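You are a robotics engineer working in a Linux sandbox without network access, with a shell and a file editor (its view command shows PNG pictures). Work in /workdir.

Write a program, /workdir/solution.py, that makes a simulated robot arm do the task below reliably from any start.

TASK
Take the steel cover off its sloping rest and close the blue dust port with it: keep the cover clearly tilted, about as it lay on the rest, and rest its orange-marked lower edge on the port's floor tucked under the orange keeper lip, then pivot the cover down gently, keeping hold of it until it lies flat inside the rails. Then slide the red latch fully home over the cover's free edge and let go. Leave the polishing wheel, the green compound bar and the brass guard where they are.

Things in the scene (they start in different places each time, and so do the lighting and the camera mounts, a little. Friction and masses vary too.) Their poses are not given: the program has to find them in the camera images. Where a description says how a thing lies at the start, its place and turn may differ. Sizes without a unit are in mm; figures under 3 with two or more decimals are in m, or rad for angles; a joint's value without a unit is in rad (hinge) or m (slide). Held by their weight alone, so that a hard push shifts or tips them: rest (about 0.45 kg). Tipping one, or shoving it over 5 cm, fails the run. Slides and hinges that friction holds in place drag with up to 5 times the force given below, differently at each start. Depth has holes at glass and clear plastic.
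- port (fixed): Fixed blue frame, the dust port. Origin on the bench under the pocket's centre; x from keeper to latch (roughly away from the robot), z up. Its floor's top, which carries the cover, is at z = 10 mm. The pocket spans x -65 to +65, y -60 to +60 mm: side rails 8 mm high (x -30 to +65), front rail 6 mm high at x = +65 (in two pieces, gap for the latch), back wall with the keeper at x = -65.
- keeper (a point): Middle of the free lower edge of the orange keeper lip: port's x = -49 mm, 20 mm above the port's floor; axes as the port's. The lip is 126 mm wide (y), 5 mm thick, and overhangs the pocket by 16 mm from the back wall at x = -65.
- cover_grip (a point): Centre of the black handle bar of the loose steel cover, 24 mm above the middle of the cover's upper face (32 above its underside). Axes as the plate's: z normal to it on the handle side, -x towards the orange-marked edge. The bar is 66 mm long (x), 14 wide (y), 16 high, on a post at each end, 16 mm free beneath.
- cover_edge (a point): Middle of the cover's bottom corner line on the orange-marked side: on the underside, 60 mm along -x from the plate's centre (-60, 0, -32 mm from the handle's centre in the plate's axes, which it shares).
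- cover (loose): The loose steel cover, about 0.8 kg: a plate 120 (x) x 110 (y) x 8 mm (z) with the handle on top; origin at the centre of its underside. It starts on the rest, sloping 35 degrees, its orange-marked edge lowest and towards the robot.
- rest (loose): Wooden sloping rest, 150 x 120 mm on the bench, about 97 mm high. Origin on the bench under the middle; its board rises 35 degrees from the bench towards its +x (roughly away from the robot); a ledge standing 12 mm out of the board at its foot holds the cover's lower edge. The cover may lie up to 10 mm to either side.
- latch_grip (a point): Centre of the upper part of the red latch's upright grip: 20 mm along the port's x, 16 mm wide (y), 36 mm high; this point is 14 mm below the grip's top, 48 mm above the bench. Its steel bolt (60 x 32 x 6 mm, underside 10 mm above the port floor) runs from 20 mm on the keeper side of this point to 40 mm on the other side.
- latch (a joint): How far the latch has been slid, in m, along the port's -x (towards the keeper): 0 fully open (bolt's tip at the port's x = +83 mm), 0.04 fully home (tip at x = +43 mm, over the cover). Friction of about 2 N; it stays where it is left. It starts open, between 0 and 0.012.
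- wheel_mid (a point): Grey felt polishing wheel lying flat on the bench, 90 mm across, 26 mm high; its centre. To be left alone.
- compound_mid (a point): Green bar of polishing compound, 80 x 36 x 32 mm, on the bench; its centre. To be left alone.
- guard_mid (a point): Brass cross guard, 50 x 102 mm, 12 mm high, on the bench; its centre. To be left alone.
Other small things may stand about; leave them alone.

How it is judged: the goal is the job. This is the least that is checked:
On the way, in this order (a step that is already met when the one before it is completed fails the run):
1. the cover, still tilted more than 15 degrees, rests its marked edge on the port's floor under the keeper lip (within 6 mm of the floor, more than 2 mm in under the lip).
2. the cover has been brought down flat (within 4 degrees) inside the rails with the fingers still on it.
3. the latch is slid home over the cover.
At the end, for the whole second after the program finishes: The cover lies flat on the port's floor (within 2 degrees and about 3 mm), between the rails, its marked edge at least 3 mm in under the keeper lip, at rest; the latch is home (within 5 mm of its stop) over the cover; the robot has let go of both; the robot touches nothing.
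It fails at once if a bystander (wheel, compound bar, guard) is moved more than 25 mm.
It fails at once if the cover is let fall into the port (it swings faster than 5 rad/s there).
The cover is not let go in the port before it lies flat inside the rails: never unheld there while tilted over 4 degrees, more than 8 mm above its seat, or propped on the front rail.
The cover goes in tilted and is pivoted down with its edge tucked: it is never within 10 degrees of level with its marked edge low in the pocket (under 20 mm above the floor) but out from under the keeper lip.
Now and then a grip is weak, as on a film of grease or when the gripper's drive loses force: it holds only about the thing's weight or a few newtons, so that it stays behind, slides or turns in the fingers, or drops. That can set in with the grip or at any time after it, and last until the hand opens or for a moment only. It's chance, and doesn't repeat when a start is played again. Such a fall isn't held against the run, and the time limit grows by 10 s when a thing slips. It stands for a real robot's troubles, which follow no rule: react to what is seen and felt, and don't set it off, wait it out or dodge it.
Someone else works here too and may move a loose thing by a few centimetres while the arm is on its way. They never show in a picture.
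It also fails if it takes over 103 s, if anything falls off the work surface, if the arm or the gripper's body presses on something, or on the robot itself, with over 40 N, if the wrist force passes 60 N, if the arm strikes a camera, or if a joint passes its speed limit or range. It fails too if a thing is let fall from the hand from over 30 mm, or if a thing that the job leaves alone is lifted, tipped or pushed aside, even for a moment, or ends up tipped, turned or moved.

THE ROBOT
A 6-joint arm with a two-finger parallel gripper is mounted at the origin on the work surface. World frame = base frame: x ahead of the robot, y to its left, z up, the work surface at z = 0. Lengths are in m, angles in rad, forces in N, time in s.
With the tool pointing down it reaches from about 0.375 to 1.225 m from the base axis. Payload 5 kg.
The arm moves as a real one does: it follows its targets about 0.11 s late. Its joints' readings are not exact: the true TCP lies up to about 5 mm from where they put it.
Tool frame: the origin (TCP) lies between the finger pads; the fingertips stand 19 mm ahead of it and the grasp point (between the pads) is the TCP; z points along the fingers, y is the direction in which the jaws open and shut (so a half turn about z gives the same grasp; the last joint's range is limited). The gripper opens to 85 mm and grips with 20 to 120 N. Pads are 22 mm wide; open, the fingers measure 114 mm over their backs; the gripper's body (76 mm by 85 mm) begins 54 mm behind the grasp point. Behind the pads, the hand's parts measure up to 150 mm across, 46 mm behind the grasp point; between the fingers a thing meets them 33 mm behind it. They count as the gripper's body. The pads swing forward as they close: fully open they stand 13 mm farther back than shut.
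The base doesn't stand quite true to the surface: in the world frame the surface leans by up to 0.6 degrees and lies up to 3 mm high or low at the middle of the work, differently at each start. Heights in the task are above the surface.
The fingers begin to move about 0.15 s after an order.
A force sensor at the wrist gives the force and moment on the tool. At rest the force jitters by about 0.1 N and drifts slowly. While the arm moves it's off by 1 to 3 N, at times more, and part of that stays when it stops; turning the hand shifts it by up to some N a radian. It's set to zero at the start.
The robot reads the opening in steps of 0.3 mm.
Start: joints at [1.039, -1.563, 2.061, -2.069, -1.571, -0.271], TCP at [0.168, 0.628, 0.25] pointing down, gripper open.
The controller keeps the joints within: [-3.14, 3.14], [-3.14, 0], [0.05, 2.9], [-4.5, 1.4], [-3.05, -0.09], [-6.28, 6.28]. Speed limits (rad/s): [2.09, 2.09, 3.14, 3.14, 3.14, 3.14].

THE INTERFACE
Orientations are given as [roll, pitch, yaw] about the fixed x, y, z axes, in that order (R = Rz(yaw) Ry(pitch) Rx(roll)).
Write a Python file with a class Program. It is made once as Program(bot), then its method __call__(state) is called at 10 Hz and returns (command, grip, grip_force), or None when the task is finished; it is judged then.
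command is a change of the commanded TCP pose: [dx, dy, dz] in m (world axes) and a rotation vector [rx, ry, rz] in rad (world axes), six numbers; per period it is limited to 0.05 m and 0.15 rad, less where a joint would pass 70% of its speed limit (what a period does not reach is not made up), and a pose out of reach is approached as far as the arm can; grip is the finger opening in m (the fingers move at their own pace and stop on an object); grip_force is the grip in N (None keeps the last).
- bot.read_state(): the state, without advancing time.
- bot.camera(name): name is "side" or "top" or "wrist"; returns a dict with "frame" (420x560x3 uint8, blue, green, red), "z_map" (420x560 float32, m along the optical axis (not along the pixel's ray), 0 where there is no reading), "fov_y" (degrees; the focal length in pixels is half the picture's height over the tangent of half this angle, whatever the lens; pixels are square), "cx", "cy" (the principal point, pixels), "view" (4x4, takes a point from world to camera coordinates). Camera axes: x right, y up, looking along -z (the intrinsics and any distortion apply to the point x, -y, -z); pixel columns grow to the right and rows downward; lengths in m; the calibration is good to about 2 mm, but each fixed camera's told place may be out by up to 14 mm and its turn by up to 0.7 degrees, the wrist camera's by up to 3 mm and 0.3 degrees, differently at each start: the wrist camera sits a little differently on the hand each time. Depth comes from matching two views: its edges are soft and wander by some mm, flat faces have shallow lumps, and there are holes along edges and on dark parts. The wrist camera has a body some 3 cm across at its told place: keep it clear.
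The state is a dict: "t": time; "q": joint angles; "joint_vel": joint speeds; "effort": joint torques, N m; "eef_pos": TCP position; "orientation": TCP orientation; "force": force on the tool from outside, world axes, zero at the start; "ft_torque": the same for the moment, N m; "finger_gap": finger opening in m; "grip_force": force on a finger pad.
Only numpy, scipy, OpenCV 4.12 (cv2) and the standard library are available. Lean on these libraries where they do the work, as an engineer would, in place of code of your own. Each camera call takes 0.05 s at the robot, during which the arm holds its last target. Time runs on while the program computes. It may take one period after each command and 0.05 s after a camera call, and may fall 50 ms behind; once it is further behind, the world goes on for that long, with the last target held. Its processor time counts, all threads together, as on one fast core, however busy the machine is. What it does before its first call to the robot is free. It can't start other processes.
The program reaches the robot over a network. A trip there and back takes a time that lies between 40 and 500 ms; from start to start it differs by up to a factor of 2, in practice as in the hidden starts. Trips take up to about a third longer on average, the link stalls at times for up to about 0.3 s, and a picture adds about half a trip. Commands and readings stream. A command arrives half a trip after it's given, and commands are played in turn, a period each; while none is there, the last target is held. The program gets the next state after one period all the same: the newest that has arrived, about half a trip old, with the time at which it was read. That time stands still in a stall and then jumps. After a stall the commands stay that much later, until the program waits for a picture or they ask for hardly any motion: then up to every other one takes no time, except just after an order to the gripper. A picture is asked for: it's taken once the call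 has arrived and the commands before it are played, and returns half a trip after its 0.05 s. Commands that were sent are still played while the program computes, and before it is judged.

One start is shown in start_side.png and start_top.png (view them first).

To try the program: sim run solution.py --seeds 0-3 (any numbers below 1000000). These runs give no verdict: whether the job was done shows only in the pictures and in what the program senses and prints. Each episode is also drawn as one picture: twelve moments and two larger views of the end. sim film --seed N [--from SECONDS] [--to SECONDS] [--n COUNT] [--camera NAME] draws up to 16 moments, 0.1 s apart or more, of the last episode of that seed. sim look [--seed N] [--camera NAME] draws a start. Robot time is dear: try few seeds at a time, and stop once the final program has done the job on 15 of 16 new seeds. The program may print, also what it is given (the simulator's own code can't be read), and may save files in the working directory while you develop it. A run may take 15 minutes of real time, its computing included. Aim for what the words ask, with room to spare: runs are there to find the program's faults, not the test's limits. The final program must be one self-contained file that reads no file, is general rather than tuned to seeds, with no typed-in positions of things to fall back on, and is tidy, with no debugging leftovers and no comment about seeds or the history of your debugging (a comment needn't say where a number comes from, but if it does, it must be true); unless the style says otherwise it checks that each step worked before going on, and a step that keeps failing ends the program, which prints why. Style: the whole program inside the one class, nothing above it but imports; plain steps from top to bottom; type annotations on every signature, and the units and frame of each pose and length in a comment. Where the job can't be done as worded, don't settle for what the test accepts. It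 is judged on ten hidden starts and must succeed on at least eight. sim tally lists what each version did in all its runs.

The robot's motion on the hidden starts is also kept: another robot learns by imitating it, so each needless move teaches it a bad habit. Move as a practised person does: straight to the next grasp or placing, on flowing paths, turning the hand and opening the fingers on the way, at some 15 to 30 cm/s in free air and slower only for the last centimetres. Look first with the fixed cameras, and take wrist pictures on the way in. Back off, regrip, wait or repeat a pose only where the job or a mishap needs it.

View /workdir/start_side.png

View /workdir/start_top.png

```bash
cd /workdir; ls -la; sim --help; sim run --help; sim look --help; sim film --help; nproc; python3 -V
```

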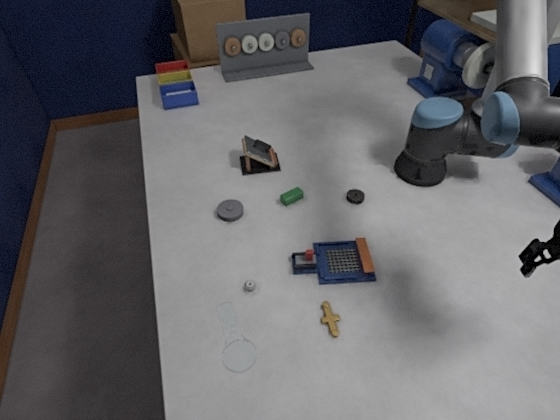

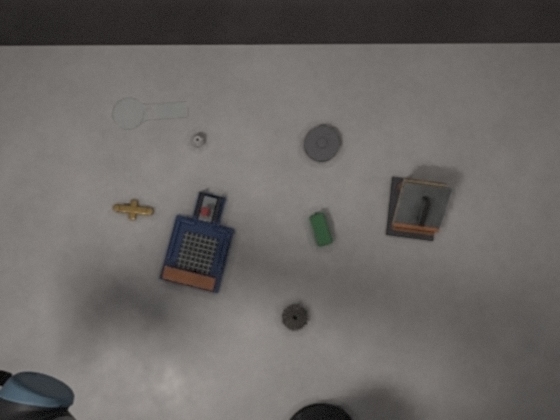

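```text
total 564
drwxr-xr-x  3 agent agent   4096 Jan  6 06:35 .
drwxr-xr-x 23 root  root    4096 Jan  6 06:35 ..
drwxr-xr-x  2 agent agent   4096 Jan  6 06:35 pics
-rw-r--r--  1 agent agent 300762 Jan  1  1970 start_side.png
-rw-r--r--  1 agent agent 259126 Jan  1  1970 start_top.png
usage: sim [-h] {run,look,film,tally} ...

positional arguments:
  {run,look,film,tally}

options:
  -h, --help            show this help message and exit
usage: sim run [-h] [--seeds SEEDS] [--film] program

positional arguments:
  program

options:
  -h, --help     show this help message and exit
  --seeds SEEDS
  --film
usage: sim look [-h] [--seed SEED] [--camera CAMERA]

options:
  -h, --help       show this help message and exit
  --seed SEED
  --camera CAMERA
usage: sim film [-h] [--seed SEED] [--from START] [--to STOP] [--n N]
                [--camera CAMERA]

options:
  -h, --help       show this help message and exit
  --seed SEED
  --from START
  --to STOP
  --n N
  --camera CAMERA
4
Python 3.13.15
```

```bash
cd /workdir; mkdir -p dev data; cat > dev/cap.py <<'E'
import numpy as np, pickle, time, os
class Program:
    def __init__(s,bot):
        s.bot=bot; s.n=0
    def __call__(s,st):
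        d={'st':st}
        for c in ('top','side','wrist'):
            d[c]=s.bot.camera(c); print(c,s.bot.read_state()['t'])
        k=len(os.listdir('/workdir/data'))
        pickle.dump(d,open(f'/workdir/data/s{k}_{os.getpid()}.pkl','wb'))
        print(k,os.getpid(),st)
        for c in ('top','side','wrist'): print(c,{k:v for k,v in d[c].items() if k not in('frame','z_map')})
        return None
E
sim run dev/cap.py --seeds 0-0; ls data pics; for s in 1 2 3; do sim look --seed $s --camera top; done; python3 -c "import scipy,cv2,numpy;print(scipy.__version__,numpy.__version__)"; pip list 2>/dev/null
```

```text
seed 0: ran (2.88 s)
  peaks (forces smoothed over 0.04 s; joint_speed as a share of its limit): {'wrist_N': 0.05, 'joint_speed': 0.0}
  printed:
    top 0.3583
    side 0.8833
    wrist 1.3833
    0 876 {'t': 0.0, 'q': array([ 1.03899874, -1.56330052,  2.06120232, -2.06879956, -1.57079958,
           -0.27100344]), 'joint_vel': array([ 0.00041038, -0.0003015 , -0.00089665, -0.0002781 , -0.00061913,
            0.00018546]), 'effort': array([ 4.39653334e-02, -4.23673440e+01, -4.12604503e+01, -4.11414801e+00,
           -8.37589500e-03,  1.04969653e-02]), 'eef_pos': array([0.1676147 , 0.62803408, 0.25034498]), 'orientation': array([ 3.14156236e+00, -9.68634214e-05,  1.31000218e+00]), 'force': array([0., 0., 0.]), 'ft_torque': array([-6.51874967e-05, -9.17208904e-04,  5.54829205e-04]), 'grip_force': 0.0, 'finger_gap': 0.085492}
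    top {'fov_y': 46.8210828058316, 'cx': 277.15879121438127, 'cy': 205.65508179729414, 'view': array([[-0.01301316, -0.99990619, -0.00427536,  0.09166461],
           [ 0.99087963, -0.01346896,  0.13407515, -0.59841294],
           [-0.13412015, -0.00249163,  0.99096194, -1.14494649],
           [ 0.        ,  0.        ,  0.        ,  1.        ]])}
    side {'fov_y': 59.62700901404632, 'cx': 284.9948375167783, 'cy': 208.10750018622016, 'view': array([[-0.97014101,  0.24135896,  0.0239222 ,  0.54927407],
           [-0.14933329, -0.67212451,  0.72522287,  0.09178082],
           [ 0.19111773,  0.69999607,  0.68809848, -1.36463446],
           [ 0.        ,  0.        ,  0.        ,  1.        ]])}
    wrist {'fov_y': 59.314889642118274, 'cx': 278.70724908024204, 'cy': 206.6477298360014, 'view': array([[ 9.66334518e-01, -2.57288664e-01,  3.78849881e-04,
            -2.11898626e-02],
           [ 2.44891240e-01,  9.19318239e-01, -3.08029635e-01,
            -5.78733274e-01],
           [ 7.89042497e-02,  2.97752446e-01,  9.51376687e-01,
            -5.80067729e-01],
           [ 0.00000000e+00,  0.00000000e+00,  0.00000000e+00,
             1.00000000e+00]])}
1 run
data:
s0_876.pkl

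pics:
picture: /workdir/pics/look_1.png
picture: /workdir/pics/look_2.png
picture: /workdir/pics/look_3.png
1.16.1 2.3.5
```

```bash
cd /workdir; sim run dev/cap.py --seeds 1-7 | grep -E "seed|^    (top|side|wrist) [0-9]"; ls data pics; cat > dev/v.py <<'E'
import pickle,glob,cv2,numpy as np
fs=sorted(glob.glob('data/s*.pkl'))
ims=[pickle.load(open(f,'rb')) for f in fs]
for c in ('top','side'):
    a=[d[c]['frame'] for d in ims][:8]
    cv2.imwrite(f'pics/all_{c}.png',np.vstack([np.hstack(a[0:3]),np.hstack(a[3:6]),np.hstack(a[6:8]+[ims[0]['wrist']['frame']])]))
E
python3 dev/v.py
```

View /workdir/pics/all_top.png

View /workdir/pics/all_side.png

```text
seed 1: ran (2.64 s)
    top 0.3083
    side 0.675
    wrist 1.2083
seed 2: ran (2.73 s)
    top 0.3
    side 0.8083
    wrist 1.275
seed 3: ran (2.73 s)
    top 0.3417
    side 0.7583
    wrist 1.3
seed 4: ran (2.75 s)
    top 0.3583
    side 0.8917
    wrist 1.275
seed 5: ran (3.08 s)
    top 0.4917
    side 1.0667
    wrist 1.6083
seed 6: ran (2.48 s)
    top 0.275
    side 0.6833
    wrist 0.95
seed 7: ran (2.72 s)
    top 0.35
    side 0.8167
    wrist 1.275
data:
s0_876.pkl
s1_1182.pkl
s2_1184.pkl
s3_1180.pkl
s4_1185.pkl
s5_1715.pkl
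s6_1712.pkl
s7_1718.pkl

pics:
look_1.png
look_2.png
look_3.png
```

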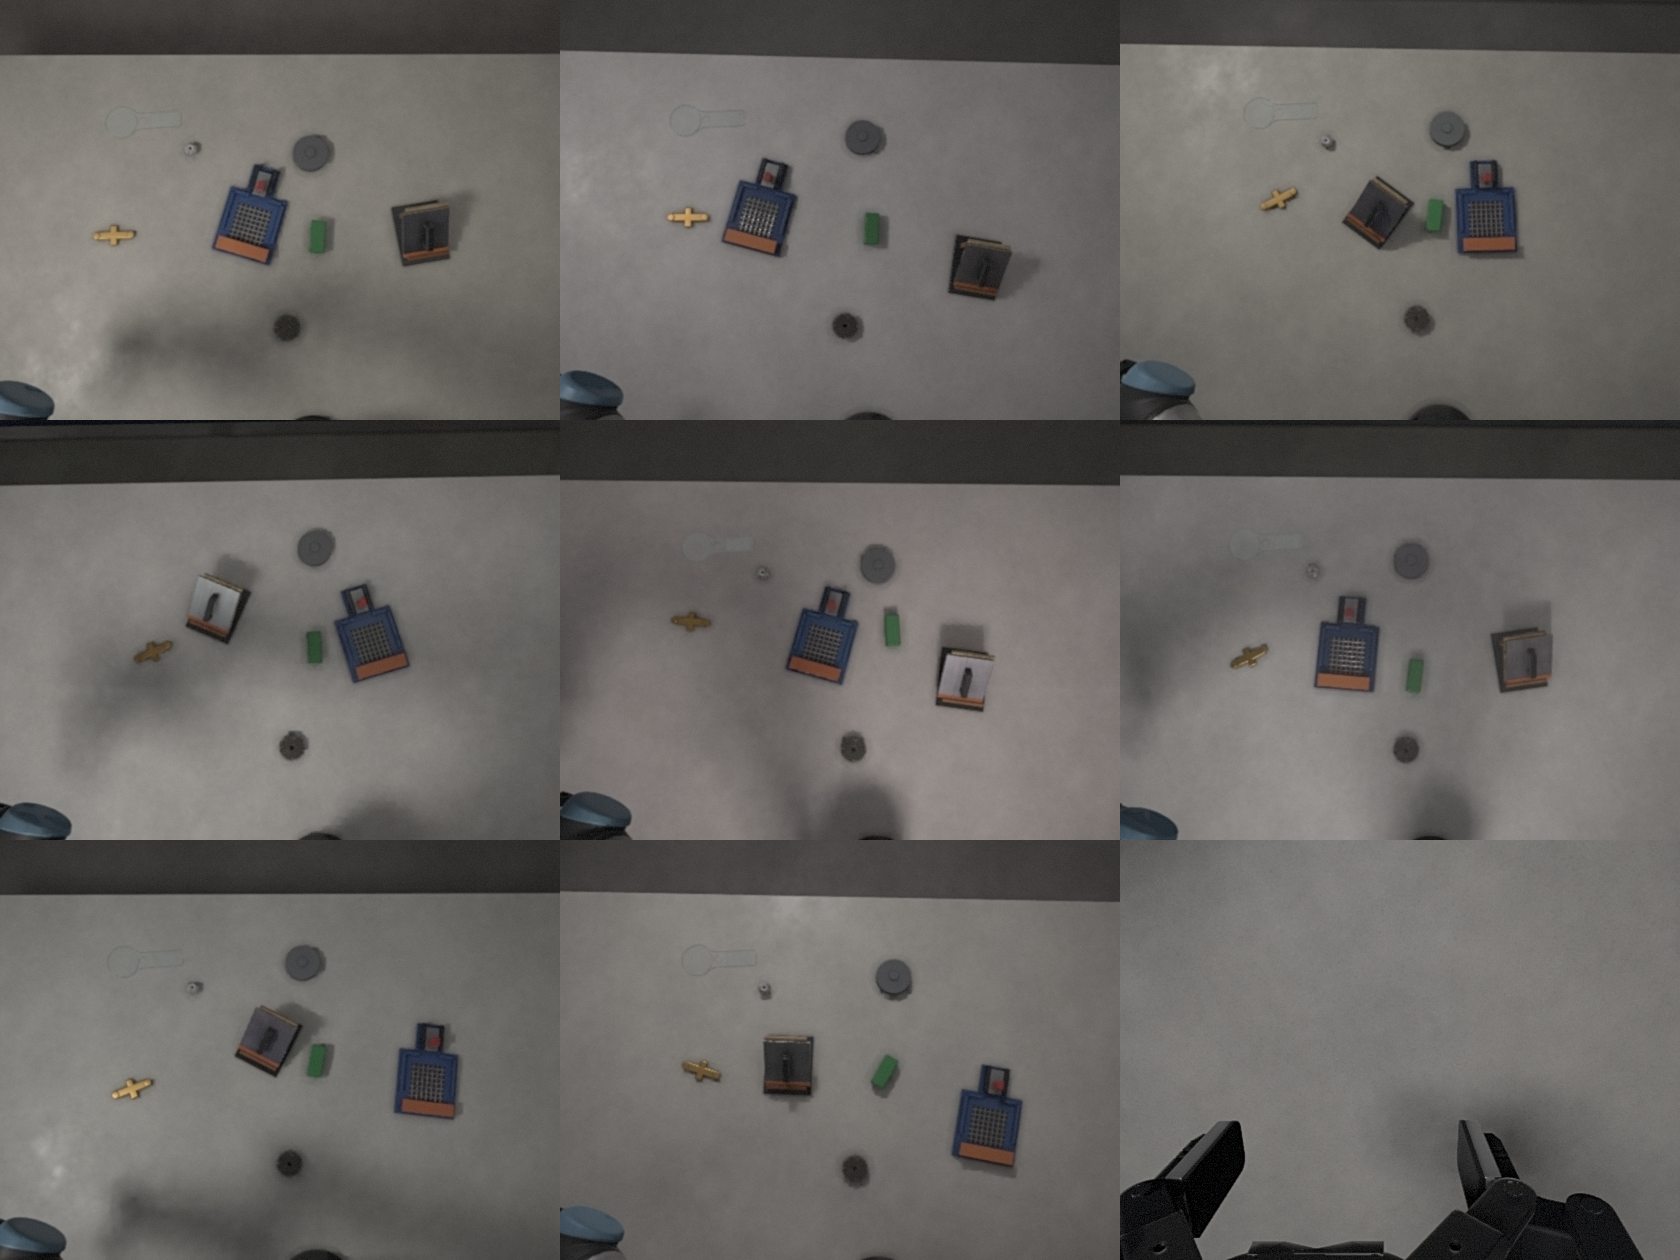

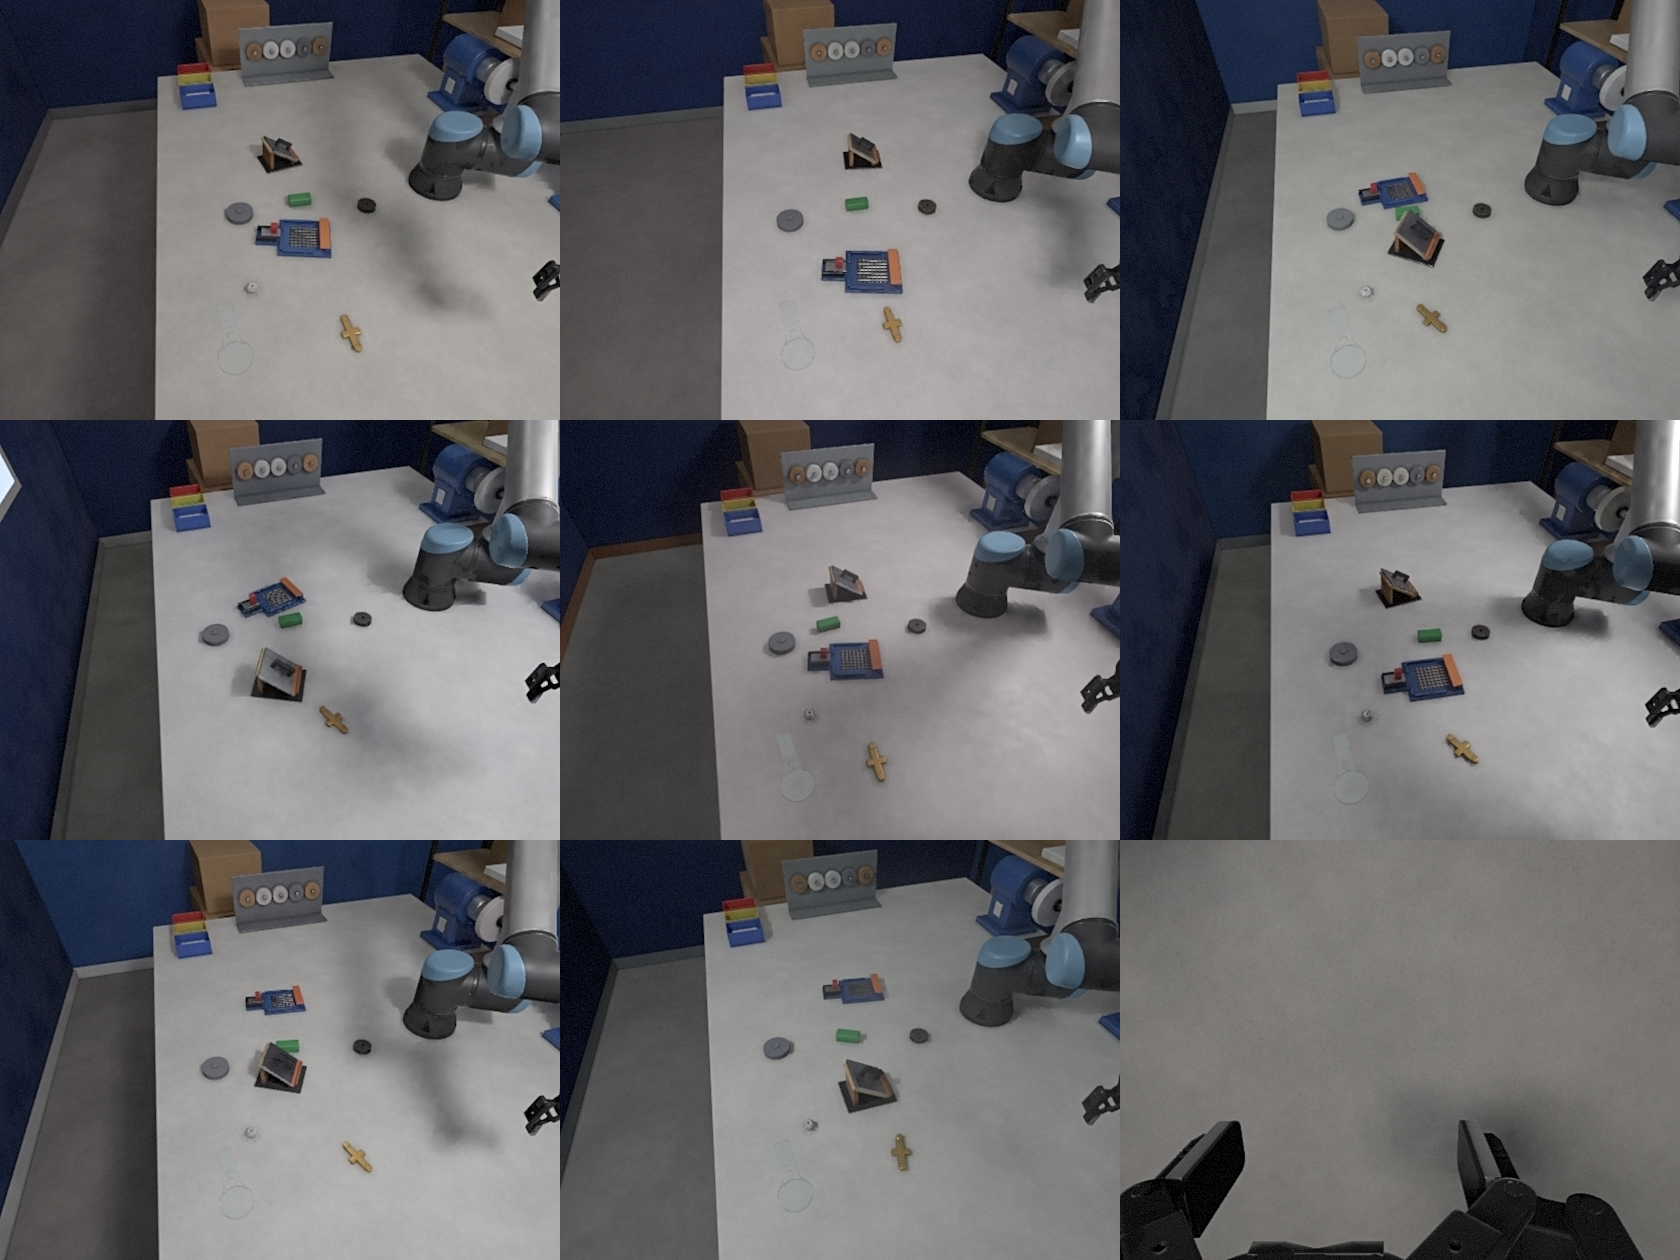

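```bash
cd /workdir; cat > dev/u.py <<'E'
import pickle,glob,cv2,numpy as np
from scipy.spatial.transform import Rotation as Rot
np.set_printoptions(precision=4,suppress=True,linewidth=160)
def cloud(c):
    z=c['z_map'];f=210/np.tan(np.radians(c['fov_y'])/2)
    v,u=np.mgrid[:420,:560]
    p=np.stack([(u-c['cx'])/f*z,-(v-c['cy'])/f*z,-z],-1)
    T=np.linalg.inv(c['view']);return p@T[:3,:3].T+T[:3,3]
E
cat > dev/v2.py <<'E'
from u import *
fs=sorted(glob.glob('data/s*.pkl'))
ims=[pickle.load(open(f,'rb')) for f in fs]
rows=[]
for d in ims:
    st=d['st'];T=np.eye(4);T[:3,:3]=Rot.from_euler('xyz',st['orientation']).as_matrix();T[:3,3]=st['eef_pos']
    C=np.linalg.inv(T)@np.linalg.inv(d['wrist']['view']);print(C[:3,3],C[:3,0],-C[:3,2],d['wrist']['fov_y'],np.linalg.inv(d['top']['view'])[:3,3],np.linalg.inv(d['side']['view'])[:3,3])
    for c in('wrist','top'):
        P=cloud(d[c]);m=(d[c]['z_map']>0)&(abs(P[...,2])<.025)&(P[...,0]<1.);p=P[m];A=np.c_[p[:,:2]-p[:,:2].mean(0),np.ones(len(p))];k=np.linalg.lstsq(A,p[:,2],rcond=None)[0];print('  ',c,k,np.std(A@k-p[:,2]))
for d in ims[:3]:
    P=cloud(d['top']);h=np.clip((P[...,2]+.02)/.14*255,0,255).astype(np.uint8);h=cv2.applyColorMap(h,cv2.COLORMAP_TURBO);h[d['top']['z_map']==0]=0
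    rows.append(np.hstack([cv2.resize(x[120:320,180:480],None,fx=2.5,fy=2.5,interpolation=0) for x in(d['top']['frame'],h)]))
cv2.imwrite('pics/h.png',np.vstack(rows))
E
python3 dev/v2.py
```

View /workdir/pics/h.png

```text
[ 0.0793  0.0206 -0.1233] [ 0.0006  1.     -0.0003] [-0.3081  0.0005  0.9513] 59.314889642118274 [0.4406 0.0807 1.2152] [0.8074 0.8844 0.8593]
   wrist [0.0009 0.012  0.0078] 0.000918474445761806
   top [-0.0034  0.0078  0.0105] 0.002974074266971964
[ 0.0793  0.0206 -0.1232] [ 0.0006  1.     -0.0003] [-0.3081  0.0005  0.9513] 59.314889642118274 [0.4292 0.1056 1.2408] [0.8039 0.9053 0.8962]
   wrist [0.0095 0.0125 0.004 ] 0.001024494262030942
   top [0.0058 0.0097 0.0065] 0.00322032087758001
[ 0.0793  0.0206 -0.1232] [ 0.0006  1.     -0.0004] [-0.3081  0.0005  0.9513] 59.314889642118274 [0.4312 0.0944 1.237 ] [0.7781 0.9182 0.8587]
   wrist [ 0.0127  0.0083 -0.0009] 0.0010709712463401735
   top [ 0.0074 -0.005   0.0013] 0.0035835677927677804
[ 0.0793  0.0206 -0.1232] [ 0.0006  1.     -0.0003] [-0.3081  0.0005  0.9513] 59.314889642118274 [0.4231 0.1018 1.2285] [0.8142 0.9031 0.8652]
   wrist [-0.0043  0.0047  0.0059] 0.0009443610384879603
   top [-0.0116  0.0096 -0.0048] 0.004051832655610559
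[ 0.0793  0.0206 -0.1233] [ 0.0006  1.     -0.0003] [-0.3081  0.0005  0.9513] 59.314889642118274 [0.4229 0.089  1.2311] [0.8275 0.8743 0.8826]
   wrist [-0.0019  0.0031  0.0043] 0.0009795575829439705
   top [-0.0102 -0.001  -0.0113] 0.004526124064012414
[ 0.0793  0.0206 -0.1232] [ 0.0006  1.     -0.0003] [-0.3081  0.0005  0.9513] 59.314889642118274 [0.4595 0.0842 1.2286] [0.8103 0.8957 0.874 ]
   wrist [-0.0037  0.0069  0.01  ] 0.0008984818757372892
   top [-0.0055 -0.0067  0.0078] 0.0032810877830677875
[ 0.0793  0.0206 -0.1232] [ 0.0006  1.     -0.0003] [-0.3081  0.0005  0.9513] 59.314889642118274 [0.4273 0.0999 1.2165] [0.7858 0.891  0.8835]
   wrist [0.0057 0.0148 0.0055] 0.0009940827785564846
   top [-0.0014  0.0082 -0.0073] 0.004427992022221123
[ 0.0793  0.0206 -0.1232] [ 0.0006  1.     -0.0003] [-0.3081  0.0005  0.9513] 59.314889642118274 [0.4021 0.0776 1.2139] [0.7827 0.8822 0.8863]
   wrist [0.0101 0.0113 0.0062] 0.0009647168286754852
   top [0.0123 0.0066 0.0009] 0.0037240004957135382
```

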